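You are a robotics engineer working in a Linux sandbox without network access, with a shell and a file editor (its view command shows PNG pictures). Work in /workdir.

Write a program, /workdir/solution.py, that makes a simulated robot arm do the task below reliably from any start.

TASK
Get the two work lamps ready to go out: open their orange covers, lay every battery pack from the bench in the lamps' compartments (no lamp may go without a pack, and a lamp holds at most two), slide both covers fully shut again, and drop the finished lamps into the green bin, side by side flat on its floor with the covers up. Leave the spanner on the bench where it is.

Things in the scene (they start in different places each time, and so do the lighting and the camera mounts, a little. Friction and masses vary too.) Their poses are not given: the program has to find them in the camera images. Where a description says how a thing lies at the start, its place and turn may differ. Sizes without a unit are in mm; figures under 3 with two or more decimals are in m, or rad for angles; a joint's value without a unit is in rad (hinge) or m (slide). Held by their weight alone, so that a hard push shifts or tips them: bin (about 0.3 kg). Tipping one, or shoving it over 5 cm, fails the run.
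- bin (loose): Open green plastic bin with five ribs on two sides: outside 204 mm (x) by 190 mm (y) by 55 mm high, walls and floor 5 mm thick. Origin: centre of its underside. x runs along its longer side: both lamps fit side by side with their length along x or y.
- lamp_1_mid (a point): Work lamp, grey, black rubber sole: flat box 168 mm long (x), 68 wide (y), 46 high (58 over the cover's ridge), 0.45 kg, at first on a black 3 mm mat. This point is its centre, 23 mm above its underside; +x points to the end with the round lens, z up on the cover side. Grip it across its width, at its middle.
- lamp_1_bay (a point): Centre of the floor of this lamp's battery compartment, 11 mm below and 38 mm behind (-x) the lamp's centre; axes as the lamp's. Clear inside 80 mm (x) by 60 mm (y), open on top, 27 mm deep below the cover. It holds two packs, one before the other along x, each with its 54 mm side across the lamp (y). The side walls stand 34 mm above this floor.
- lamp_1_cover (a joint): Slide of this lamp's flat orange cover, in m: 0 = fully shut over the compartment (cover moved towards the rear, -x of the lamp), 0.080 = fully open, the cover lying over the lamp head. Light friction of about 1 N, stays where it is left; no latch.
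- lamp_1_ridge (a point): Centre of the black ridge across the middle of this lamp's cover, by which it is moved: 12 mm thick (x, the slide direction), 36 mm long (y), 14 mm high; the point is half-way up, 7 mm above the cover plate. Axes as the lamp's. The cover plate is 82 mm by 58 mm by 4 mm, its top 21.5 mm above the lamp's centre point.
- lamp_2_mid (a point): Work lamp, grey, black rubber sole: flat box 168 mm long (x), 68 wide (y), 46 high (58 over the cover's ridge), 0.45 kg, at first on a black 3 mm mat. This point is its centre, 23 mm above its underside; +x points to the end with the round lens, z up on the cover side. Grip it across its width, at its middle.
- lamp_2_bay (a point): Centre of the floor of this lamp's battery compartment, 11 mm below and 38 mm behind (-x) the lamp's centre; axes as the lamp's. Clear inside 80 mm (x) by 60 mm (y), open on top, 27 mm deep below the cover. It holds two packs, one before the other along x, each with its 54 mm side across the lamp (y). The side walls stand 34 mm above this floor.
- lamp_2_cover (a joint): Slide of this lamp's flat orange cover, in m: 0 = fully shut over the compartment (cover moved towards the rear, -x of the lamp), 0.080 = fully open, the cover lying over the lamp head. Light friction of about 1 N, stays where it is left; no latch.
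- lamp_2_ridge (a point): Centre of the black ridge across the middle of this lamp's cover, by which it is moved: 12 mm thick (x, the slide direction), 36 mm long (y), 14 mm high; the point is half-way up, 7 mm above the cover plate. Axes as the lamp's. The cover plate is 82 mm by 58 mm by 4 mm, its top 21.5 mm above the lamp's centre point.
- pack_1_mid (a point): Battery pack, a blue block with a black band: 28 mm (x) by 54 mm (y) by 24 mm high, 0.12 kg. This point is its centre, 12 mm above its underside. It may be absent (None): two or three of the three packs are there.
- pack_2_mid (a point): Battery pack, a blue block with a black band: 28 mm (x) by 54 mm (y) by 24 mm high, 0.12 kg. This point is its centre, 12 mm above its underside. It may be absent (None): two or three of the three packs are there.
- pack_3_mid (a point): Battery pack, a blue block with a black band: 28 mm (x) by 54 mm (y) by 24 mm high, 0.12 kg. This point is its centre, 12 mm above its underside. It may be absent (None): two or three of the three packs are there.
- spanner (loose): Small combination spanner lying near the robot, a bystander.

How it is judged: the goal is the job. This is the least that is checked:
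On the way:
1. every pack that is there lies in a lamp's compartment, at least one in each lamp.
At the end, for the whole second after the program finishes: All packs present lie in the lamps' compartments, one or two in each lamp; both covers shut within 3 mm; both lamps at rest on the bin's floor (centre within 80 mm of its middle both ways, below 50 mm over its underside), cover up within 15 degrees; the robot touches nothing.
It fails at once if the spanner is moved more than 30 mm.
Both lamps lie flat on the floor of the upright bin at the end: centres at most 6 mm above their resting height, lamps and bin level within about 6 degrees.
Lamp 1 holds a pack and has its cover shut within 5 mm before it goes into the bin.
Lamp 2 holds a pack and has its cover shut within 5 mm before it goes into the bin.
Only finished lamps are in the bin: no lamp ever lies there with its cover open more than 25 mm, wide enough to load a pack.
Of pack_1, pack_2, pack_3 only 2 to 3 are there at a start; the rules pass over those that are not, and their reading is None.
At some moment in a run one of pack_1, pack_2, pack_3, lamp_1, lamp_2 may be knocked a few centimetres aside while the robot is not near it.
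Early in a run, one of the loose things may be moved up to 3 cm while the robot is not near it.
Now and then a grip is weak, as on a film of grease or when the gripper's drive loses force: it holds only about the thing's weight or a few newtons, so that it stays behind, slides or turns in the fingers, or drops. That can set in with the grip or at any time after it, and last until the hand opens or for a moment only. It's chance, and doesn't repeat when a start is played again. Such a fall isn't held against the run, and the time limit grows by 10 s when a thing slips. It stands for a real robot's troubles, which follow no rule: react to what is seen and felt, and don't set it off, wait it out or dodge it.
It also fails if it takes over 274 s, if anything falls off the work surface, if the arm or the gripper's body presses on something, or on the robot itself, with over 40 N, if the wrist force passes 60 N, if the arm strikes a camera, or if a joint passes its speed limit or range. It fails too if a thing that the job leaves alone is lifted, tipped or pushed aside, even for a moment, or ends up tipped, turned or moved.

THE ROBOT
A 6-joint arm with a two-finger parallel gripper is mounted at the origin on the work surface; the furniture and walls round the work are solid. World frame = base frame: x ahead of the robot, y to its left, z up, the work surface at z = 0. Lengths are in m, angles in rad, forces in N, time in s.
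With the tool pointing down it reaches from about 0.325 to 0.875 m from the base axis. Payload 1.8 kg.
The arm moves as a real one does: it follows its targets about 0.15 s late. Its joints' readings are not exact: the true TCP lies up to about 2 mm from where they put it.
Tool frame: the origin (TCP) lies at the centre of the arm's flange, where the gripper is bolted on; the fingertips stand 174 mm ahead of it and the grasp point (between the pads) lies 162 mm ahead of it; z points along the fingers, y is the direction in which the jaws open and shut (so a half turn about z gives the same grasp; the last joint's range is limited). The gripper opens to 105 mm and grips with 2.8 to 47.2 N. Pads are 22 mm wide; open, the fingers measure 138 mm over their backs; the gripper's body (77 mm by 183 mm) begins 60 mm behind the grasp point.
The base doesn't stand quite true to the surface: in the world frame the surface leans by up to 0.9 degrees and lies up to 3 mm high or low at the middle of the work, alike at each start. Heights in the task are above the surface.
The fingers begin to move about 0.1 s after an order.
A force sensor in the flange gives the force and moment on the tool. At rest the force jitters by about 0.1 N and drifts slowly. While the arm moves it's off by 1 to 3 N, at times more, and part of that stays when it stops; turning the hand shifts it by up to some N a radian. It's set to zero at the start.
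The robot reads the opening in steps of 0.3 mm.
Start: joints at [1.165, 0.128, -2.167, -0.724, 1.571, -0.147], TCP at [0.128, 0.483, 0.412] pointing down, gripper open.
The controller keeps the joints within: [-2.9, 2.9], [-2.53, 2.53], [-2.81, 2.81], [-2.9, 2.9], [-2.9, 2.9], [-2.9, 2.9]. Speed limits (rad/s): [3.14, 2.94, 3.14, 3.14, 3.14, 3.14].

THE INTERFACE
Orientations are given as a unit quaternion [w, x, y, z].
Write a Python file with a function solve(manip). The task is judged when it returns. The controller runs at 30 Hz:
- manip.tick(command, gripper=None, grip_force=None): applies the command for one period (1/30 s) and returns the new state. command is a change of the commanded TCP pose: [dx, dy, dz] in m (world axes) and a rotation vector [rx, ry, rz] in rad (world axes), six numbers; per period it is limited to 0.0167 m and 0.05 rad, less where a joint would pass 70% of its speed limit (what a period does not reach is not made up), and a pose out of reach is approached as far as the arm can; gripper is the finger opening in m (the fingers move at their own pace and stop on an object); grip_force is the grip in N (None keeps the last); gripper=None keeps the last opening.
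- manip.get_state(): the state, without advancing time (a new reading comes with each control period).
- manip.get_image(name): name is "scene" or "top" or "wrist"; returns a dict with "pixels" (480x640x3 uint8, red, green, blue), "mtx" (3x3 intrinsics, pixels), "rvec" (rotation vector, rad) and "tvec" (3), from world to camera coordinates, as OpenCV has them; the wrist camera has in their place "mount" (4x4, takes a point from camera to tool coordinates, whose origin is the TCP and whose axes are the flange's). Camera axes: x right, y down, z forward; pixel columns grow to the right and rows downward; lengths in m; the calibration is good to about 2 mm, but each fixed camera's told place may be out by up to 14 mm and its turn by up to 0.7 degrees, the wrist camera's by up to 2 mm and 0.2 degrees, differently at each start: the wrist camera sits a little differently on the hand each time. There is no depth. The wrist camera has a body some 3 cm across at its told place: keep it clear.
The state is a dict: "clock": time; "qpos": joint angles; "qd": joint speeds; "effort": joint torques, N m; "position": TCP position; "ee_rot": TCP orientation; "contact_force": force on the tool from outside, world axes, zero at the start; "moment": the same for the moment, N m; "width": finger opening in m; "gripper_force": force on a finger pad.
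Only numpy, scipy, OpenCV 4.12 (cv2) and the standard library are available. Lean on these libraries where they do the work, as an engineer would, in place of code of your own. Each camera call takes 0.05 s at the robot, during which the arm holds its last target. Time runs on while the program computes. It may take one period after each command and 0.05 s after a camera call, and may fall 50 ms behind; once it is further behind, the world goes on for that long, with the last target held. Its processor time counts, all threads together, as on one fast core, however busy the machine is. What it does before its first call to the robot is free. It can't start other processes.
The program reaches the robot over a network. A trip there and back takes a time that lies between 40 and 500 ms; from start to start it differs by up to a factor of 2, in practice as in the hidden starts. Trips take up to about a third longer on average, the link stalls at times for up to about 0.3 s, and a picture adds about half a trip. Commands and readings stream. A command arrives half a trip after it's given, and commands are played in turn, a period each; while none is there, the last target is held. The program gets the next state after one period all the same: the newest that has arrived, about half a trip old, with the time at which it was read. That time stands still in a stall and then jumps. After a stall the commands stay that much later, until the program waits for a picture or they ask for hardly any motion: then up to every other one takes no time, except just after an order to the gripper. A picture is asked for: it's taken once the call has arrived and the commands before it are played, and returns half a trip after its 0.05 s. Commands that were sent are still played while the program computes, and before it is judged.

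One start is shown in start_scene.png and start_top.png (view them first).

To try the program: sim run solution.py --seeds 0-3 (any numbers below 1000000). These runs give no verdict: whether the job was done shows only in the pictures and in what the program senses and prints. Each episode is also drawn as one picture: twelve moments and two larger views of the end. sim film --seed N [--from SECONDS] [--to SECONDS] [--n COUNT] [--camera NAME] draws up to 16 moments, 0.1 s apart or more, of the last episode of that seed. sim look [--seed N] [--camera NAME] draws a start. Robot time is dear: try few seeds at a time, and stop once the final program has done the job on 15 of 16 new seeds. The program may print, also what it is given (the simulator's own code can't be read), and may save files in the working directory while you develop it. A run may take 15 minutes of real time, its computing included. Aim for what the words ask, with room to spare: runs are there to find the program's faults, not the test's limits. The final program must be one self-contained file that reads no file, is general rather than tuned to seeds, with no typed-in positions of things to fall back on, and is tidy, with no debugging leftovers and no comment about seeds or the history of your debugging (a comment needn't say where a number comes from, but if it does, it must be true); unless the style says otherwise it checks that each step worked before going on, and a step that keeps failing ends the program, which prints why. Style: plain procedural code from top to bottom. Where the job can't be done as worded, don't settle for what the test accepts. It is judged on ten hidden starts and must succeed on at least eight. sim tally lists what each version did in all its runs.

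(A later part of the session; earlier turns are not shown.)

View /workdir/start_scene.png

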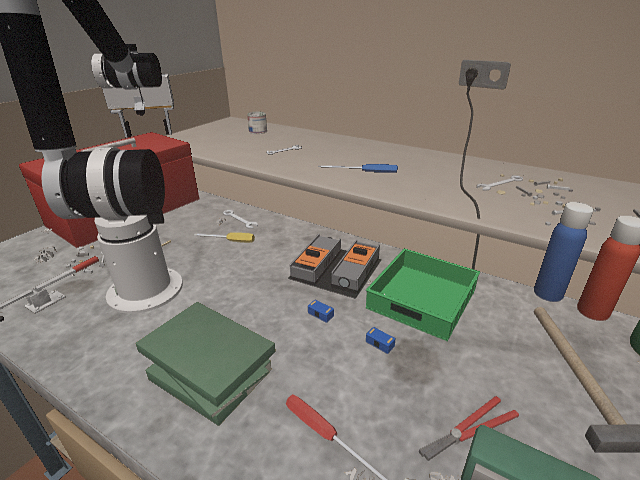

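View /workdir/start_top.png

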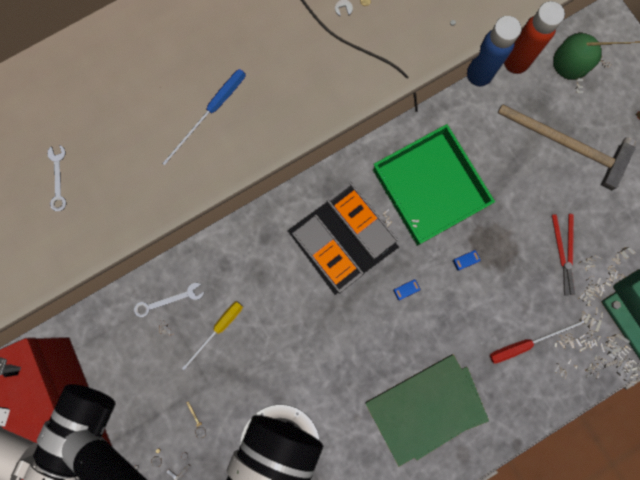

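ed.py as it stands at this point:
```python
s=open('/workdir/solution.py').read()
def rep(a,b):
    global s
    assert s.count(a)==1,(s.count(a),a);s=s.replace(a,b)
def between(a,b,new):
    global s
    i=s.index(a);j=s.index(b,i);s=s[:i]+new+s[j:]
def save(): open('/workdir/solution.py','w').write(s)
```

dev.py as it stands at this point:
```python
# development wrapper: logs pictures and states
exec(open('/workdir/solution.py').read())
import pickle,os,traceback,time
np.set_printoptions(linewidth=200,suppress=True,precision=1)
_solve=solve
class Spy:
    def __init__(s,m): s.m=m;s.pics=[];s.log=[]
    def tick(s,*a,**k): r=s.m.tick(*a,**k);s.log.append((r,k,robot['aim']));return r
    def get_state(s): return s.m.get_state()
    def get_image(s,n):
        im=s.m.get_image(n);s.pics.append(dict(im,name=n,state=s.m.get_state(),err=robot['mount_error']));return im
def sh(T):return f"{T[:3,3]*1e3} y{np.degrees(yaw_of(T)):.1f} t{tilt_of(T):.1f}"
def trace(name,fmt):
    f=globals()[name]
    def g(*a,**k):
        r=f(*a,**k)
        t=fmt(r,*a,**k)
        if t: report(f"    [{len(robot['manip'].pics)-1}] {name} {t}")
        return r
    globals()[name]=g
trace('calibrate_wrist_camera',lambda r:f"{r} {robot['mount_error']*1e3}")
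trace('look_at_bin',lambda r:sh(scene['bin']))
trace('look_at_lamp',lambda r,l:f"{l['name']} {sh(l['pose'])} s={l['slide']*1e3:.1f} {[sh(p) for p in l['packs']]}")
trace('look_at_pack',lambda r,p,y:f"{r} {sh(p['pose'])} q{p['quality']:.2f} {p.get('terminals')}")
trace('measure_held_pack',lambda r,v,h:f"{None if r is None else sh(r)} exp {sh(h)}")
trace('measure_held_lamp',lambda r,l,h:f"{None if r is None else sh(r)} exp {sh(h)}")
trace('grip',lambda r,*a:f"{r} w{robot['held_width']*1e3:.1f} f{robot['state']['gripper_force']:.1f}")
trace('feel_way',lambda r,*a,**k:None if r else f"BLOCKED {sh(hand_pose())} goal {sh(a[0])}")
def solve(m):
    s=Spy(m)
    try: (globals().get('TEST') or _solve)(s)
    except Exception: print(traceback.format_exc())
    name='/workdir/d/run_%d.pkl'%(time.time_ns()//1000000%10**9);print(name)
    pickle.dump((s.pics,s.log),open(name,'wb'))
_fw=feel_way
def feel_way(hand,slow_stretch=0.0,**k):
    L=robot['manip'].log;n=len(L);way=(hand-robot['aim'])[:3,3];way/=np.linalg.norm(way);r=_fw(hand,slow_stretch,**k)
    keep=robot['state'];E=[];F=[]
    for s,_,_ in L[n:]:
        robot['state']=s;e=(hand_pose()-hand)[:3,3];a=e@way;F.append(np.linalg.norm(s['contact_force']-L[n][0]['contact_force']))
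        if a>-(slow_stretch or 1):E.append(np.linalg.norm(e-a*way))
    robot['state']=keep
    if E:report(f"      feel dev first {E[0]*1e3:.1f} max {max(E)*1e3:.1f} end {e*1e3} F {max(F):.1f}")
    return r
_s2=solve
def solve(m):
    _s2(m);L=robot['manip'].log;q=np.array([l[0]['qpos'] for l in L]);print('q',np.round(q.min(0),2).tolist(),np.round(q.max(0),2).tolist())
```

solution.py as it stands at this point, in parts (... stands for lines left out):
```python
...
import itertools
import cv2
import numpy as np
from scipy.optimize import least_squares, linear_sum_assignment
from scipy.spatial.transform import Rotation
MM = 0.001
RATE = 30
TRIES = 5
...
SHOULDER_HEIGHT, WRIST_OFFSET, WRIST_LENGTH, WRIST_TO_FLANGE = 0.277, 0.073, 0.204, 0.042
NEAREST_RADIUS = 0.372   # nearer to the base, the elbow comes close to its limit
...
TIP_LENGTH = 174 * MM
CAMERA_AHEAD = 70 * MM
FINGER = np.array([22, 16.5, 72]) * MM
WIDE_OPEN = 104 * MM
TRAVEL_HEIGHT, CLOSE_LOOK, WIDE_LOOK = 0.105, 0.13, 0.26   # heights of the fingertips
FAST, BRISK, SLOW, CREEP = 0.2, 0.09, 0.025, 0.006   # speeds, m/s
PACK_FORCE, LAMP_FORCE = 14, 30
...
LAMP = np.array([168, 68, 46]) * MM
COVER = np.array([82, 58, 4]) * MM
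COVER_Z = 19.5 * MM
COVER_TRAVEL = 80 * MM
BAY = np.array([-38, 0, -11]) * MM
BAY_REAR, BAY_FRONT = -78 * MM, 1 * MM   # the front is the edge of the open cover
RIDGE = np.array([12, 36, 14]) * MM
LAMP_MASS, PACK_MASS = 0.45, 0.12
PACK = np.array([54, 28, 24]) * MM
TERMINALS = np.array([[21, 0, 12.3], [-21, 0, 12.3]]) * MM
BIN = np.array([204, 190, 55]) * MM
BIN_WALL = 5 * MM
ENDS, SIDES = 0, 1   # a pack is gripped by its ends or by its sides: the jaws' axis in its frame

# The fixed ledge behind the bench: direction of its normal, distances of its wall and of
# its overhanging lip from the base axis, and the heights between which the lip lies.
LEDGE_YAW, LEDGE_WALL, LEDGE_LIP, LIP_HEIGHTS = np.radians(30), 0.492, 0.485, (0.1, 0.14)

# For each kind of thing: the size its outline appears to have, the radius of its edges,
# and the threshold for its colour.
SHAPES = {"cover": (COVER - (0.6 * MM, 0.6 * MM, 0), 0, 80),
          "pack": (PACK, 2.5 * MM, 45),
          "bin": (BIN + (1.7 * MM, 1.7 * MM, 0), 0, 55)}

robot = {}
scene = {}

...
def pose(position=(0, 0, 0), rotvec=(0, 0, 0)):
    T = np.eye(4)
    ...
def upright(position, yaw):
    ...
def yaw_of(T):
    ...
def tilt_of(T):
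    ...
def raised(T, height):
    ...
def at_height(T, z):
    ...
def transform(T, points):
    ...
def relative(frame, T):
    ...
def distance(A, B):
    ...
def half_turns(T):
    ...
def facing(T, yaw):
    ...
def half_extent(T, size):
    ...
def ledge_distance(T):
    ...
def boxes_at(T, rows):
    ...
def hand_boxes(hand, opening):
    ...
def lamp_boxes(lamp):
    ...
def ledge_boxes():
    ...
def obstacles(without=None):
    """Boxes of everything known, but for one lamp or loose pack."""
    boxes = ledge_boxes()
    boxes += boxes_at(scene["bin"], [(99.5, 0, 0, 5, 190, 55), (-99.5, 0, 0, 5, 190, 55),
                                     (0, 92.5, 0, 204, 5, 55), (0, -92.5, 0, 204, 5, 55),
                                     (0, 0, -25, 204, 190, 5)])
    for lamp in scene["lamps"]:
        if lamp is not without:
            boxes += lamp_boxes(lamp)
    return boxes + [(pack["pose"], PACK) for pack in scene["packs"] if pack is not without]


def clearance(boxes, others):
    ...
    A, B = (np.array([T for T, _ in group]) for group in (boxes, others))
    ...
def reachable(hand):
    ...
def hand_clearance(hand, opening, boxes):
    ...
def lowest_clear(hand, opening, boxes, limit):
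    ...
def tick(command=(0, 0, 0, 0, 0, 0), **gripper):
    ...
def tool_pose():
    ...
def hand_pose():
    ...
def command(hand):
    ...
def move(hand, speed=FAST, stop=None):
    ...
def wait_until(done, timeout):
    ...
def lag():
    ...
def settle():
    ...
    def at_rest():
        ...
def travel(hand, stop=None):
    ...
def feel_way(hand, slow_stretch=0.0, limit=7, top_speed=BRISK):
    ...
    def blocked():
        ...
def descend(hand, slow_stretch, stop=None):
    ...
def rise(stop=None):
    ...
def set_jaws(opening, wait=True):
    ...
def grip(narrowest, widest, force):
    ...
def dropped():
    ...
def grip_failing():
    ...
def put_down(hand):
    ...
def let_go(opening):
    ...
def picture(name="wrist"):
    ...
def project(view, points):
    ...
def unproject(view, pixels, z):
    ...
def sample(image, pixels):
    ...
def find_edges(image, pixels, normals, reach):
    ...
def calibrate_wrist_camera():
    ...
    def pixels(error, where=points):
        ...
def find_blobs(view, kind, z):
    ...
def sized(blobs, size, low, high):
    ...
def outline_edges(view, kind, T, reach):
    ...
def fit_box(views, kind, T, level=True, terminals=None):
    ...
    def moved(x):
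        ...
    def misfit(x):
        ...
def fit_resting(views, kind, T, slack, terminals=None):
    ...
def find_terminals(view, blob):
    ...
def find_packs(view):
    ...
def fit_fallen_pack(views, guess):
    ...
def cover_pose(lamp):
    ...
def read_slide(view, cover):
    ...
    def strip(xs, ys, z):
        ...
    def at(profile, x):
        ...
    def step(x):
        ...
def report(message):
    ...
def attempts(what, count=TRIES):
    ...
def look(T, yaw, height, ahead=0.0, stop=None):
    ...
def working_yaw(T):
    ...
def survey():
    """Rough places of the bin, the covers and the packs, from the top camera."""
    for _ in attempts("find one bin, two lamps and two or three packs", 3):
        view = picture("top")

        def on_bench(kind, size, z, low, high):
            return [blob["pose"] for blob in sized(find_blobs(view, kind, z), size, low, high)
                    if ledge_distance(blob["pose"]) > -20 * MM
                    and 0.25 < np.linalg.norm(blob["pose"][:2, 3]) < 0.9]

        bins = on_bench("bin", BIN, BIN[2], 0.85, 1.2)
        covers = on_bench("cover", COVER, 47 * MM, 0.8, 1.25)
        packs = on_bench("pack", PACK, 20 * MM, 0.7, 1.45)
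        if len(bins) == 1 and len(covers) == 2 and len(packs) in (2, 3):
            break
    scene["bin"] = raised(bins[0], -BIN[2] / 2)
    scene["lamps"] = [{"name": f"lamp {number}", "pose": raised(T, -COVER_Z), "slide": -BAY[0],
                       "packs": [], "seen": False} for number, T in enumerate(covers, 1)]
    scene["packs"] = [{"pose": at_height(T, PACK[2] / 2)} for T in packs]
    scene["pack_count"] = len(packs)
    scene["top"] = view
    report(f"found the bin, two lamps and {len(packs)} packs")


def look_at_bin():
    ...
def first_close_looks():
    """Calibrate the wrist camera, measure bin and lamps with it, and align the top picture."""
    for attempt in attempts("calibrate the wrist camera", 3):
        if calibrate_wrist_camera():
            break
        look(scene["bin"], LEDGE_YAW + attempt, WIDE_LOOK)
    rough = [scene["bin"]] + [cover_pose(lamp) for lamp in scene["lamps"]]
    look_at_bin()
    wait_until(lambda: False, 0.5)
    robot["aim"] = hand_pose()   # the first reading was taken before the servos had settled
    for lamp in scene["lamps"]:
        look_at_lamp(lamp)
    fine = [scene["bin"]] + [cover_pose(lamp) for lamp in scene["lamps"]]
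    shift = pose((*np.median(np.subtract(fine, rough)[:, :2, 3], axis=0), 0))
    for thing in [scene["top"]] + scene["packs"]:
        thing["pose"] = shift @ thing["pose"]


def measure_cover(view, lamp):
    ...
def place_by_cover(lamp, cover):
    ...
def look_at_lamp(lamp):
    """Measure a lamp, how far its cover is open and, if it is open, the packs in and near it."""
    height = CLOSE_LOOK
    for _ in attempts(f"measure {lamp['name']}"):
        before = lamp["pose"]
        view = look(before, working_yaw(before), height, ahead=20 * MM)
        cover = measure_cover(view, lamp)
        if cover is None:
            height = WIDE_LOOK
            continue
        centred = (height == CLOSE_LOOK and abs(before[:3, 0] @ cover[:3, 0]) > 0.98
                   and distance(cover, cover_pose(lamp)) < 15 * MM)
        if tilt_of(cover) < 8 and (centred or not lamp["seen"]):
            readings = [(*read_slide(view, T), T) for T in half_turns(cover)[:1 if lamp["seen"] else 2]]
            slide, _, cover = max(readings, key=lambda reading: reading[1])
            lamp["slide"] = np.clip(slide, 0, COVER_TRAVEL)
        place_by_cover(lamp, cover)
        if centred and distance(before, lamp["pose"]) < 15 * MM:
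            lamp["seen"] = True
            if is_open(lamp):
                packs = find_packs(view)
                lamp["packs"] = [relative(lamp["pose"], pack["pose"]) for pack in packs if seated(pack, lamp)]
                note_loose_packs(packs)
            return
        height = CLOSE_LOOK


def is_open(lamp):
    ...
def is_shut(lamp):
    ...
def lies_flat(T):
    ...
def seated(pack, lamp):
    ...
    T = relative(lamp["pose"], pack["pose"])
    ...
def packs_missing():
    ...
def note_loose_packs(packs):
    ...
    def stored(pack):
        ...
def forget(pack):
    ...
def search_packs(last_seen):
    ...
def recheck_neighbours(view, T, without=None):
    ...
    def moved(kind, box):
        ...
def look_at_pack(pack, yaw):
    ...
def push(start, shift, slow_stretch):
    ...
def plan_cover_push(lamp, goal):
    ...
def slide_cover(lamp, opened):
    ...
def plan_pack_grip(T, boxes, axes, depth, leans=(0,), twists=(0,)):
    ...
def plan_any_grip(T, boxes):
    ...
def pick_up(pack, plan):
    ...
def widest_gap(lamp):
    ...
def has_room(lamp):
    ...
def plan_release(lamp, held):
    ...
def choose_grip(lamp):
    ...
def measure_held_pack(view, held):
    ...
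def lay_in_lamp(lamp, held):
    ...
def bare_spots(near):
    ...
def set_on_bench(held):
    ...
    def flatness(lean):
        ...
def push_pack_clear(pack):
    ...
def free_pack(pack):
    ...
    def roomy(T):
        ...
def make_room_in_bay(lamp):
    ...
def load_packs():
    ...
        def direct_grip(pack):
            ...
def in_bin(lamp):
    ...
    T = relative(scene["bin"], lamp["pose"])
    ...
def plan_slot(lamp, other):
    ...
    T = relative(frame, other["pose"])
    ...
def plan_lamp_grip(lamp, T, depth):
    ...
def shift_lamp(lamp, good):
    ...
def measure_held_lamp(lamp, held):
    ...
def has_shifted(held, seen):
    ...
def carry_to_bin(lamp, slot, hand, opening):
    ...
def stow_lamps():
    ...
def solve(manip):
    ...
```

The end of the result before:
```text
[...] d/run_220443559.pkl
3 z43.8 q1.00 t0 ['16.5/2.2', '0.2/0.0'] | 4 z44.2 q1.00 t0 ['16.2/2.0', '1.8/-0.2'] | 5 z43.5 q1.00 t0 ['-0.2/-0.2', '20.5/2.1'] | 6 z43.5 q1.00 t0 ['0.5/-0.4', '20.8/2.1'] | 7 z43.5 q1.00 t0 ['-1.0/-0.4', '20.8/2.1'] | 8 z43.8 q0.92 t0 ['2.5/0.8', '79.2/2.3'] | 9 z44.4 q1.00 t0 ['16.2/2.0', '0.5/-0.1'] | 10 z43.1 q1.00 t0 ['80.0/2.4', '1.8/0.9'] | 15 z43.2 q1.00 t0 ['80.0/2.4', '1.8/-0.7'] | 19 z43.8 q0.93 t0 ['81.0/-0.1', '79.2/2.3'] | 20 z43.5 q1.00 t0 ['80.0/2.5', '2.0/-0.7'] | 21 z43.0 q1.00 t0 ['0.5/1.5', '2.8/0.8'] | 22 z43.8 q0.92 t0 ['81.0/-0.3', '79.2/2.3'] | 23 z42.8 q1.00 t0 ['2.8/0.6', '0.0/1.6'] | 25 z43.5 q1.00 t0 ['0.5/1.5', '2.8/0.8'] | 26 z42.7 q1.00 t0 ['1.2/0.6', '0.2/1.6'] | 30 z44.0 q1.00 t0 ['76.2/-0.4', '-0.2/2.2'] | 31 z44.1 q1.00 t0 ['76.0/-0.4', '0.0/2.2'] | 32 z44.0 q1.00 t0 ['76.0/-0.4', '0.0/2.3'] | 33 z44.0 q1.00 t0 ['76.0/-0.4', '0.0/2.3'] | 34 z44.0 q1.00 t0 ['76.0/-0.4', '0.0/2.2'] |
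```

```bash
cd /workdir; python3 - <<'E'
import sys;sys.path.insert(0,'/workdir')
from ed import *
rep('COVER - (0.6 * MM, 0.6 * MM, 0)','COVER - (0.85 * MM, 0.85 * MM, 0)')
rep('''        if tilt_of(cover) < 8 and (centred or not lamp["seen"]):
            readings = [(*read_slide(view, T), T) for T in half_turns(cover)[:1 if lamp["seen"] else 2]]''','''        if tilt_of(cover) < 8 and (centred or not lamp["opened"]):
            # Until its compartment has been seen, either end may be the lamp's head.
            readings = [(*read_slide(view, T), T) for T in half_turns(cover)[:1 if lamp["opened"] else 2]]''')
rep('''            lamp["seen"] = True
            if is_open(lamp):
''','''            if is_open(lamp):
                lamp["opened"] = True
''')
rep('"seen": False','"opened": False')
rep('''        for lamp in scene["lamps"]:
            slide_cover(lamp, opened=False)
        stow_lamps()''','''        for lamp in sorted(scene["lamps"], key=lambda lamp: distance(lamp["pose"], robot["aim"])):
            slide_cover(lamp, opened=False)
        stow_lamps()''')
save()
E
cat > show.sh <<'E'
grep -v -E "feel dev|look_at_bin|calibrate_wrist_camera True|is shut|is open|grip True" $1 | sed -E "s/ t0\.0//g" | cut -c1-150
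E
time sim run dev.py --seeds 0,1,10,20 > o2.txt; sh show.sh o2.txt | grep -v "look_at_lamp"
```

```text
seed 0: stopped at 89.14 s: the force at the wrist passed 60 N (89.14 s, 1.18 s of it while the program computed)
  peaks (forces smoothed over 0.04 s; joint_speed as a share of its limit): {'wrist_N': 65.2, 'joint_speed': 0.48}
  printed:
       0.2 s  found the bin, two lamps and 3 packs
      28.3 s      [11] look_at_pack True [ 313.2 -322.2   10.9] y-59.3 q1.00 True
      35.3 s      [12] measure_held_pack [-0.   0.1  1.6] y-0.1 exp [0. 0. 2.] y-0.0
      43.1 s  lamp 1 holds 1
      44.9 s      [14] look_at_pack True [ 411.5 -392.7   10.1] y115.1 q1.00 True
      52.8 s      [15] measure_held_pack [0.1 0.1 2. ] y0.1 exp [0. 0. 2.] y-180.0
      60.7 s  lamp 2 holds 1
      71.5 s      [19] look_at_pack True [426.8  94.3   9.7] y126.8 q1.00 True
      75.7 s  the grip on the pack did not hold
      78.6 s      [20] look_at_pack True [426.5  94.6   9.7] y127.0 q1.00 True
      83.8 s  moving a pack to where it can be gripped better
seed 1: ran (167.55 s, 2.02 s of it while the program computed)
  peaks (forces smoothed over 0.04 s; joint_speed as a share of its limit): {'wrist_N': 10.62, 'joint_speed': 0.67}
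  printed:
       0.2 s  found the bin, two lamps and 2 packs
      32.3 s      [11] look_at_pack True [ 360.8 -325.3   10.9] y-78.6 q1.00 True
      36.6 s  the grip on the pack did not hold
      39.0 s      [12] look_at_pack True [ 359.6 -322.9   10.8] y-78.6 q0.98 True
      43.0 s  the grip on the pack did not hold
      45.7 s      [13] look_at_pack True [ 359.9 -322.9   10.9] y-78.5 q1.00 True
      54.4 s  lamp 1 has moved
      56.4 s      [16] measure_held_pack [-1.   0.   1.3] y0.1 exp [0. 0. 2.] y0.0
      64.4 s  lamp 1 holds 1
      66.4 s      [18] look_at_pack True [491.2  64.1   9.3] y-45.3 q1.00 True
      68.3 s  moving lamp 1 aside
      79.0 s      [21] look_at_pack True [491.2  64.2   9.3] y-45.3 q1.00 True
      85.6 s  moving a pack to where it can be gripped better
      97.1 s      [22] look_at_pack True [373.2  66.2  10.2] y44.5 q0.97 True
     104.3 s      [23] measure_held_pack [ 0.2  0.  -4.3] y89.8 exp [ 0.  0. -4.] y90.0
     109.6 s  lamp 2 holds 1
     139.0 s      [32] measure_held_lamp [-5.9  0.1 -1.7] y-180.0 t0.3 exp [-7.4  0.  -1. ] y-180.0
     140.8 s      [33] measure_held_lamp [-5.9  0.1 -1.7] y-180.0 t0.3 exp [-7.4  0.  -1. ] y-180.0
     155.8 s      [37] measure_held_lamp [  6.4  -0.8 -10.3] y0.1 t2.8 exp [  7.5   0.  -10. ] y0.0
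     158.0 s      [38] measure_held_lamp [  6.4  -0.8 -10.3] y0.1 t3.1 exp [  7.5   0.  -10. ] y0.0
     166.0 s  done: both lamps lie in the bin, loaded and shut
    /workdir/d/run_220746893.pkl
    q [-0.88, -0.2, -2.73, -2.43, 1.22, -1.28] [1.17, 1.21, -1.6, -0.65, 1.7, 1.47]
seed 10: ran (132.18 s, 1.23 s of it while the program computed)
  peaks (forces smoothed over 0.04 s; joint_speed as a share of its limit): {'wrist_N': 9.85, 'joint_speed': 0.48}
  printed:
       0.2 s  found the bin, two lamps and 2 packs
      30.4 s      [11] look_at_pack True [ 398.7 -364.5   10.4] y-37.3 q1.00 True
      37.7 s      [12] measure_held_pack [0.  0.  1.8] y0.1 exp [0. 0. 2.] y0.0
      45.5 s  lamp 1 holds 1
      47.5 s      [14] look_at_pack True [468.8  75.6   9.3] y124.7 q1.00 True
      52.4 s  moving a pack to where it can be gripped better
      61.0 s      [15] look_at_pack True [388.4  55.1  10.4] y34.4 q1.00 True
      68.3 s      [16] measure_held_pack [-0.1  0.   1.8] y0.0 exp [0. 0. 2.] y0.0
      76.3 s  lamp 2 holds 1
     104.2 s      [25] measure_held_lamp [-6.3  0.1 -1.1] y-179.9 t0.3 exp [-7.5  0.  -1. ] y-180.0
     106.0 s      [26] measure_held_lamp [-6.3  0.1 -1.2] y-179.9 t0.3 exp [-7.5  0.  -1. ] y-180.0
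     121.0 s      [30] measure_held_lamp [  6.2   0.1 -10.4] y0.0 t0.8 exp [  7.5  -0.  -10. ] y-0.0
     122.8 s      [31] measure_held_lamp [  6.2   0.1 -10.5] y0.0 t0.7 exp [  7.5  -0.  -10. ] y-0.0
     130.7 s  done: both lamps lie in the bin, loaded and shut
    /workdir/d/run_220700740.pkl
    q [-0.9, -0.2, -2.75, -2.23, 1.42, -1.38] [1.17, 1.04, -1.63, -0.67, 1.7, 1.0]
seed 20: ran (137.31 s, 1.03 s of it while the program computed)
  peaks (forces smoothed over 0.04 s; joint_speed as a share of its limit): {'wrist_N': 7.93, 'joint_speed': 0.54}
  printed:
       0.2 s  found the bin, two lamps and 2 packs
      29.1 s      [11] look_at_pack True [ 453.6 -421.9   10.3] y-68.7 q1.00 True
      36.2 s      [12] measure_held_pack [0.7 0.  1.7] y0.1 exp [0. 0. 2.] y0.0
      44.1 s  lamp 1 holds 1
      48.8 s      [14] look_at_pack True [465.2  -2.5  10.2] y-53.2 q0.97 True
      53.9 s  moving a pack to where it can be gripped better
      66.5 s      [15] look_at_pack True [404.4  18.1  10.3] y36.8 q1.00 True
      73.8 s      [16] measure_held_pack [-0.   0.   1.8] y-0.0 exp [-0. -0.  2.] y0.0
      82.0 s  lamp 2 holds 1
     109.0 s      [25] measure_held_lamp [ 7.1  0.1 -1.3] y-0.1 t0.6 exp [ 7.7  0.  -1. ] y-0.0
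     110.8 s      [26] measure_held_lamp [ 7.1  0.1 -1.3] y-0.0 t0.6 exp [ 7.7  0.  -1. ] y-0.0
     126.2 s      [30] measure_held_lamp [ -6.7   0.  -10.9] y-179.9 t0.3 exp [ -7.6   0.  -10. ] y-180.0
     128.0 s      [31] measure_held_lamp [ -6.8   0.  -10.8] y-179.9 t0.2 exp [ -7.6   0.  -10. ] y-180.0
     135.8 s  done: both lamps lie in the bin, loaded and shut
    /workdir/d/run_220706426.pkl
    q [-0.87, -0.2, -2.71, -2.27, 1.37, -2.27] [1.17, 1.06, -1.53, -0.72, 1.78, 2.44]
seed 0 drawn, picture: /workdir/pics/film_13_0.png
seed 1 drawn, picture: /workdir/pics/film_13_1.png
seed 10 drawn, picture: /workdir/pics/film_13_10.png
seed 20 drawn, picture: /workdir/pics/film_13_20.png
4 run

real	2m22.444s
user	0m0.027s
sys	0m0.004s
```

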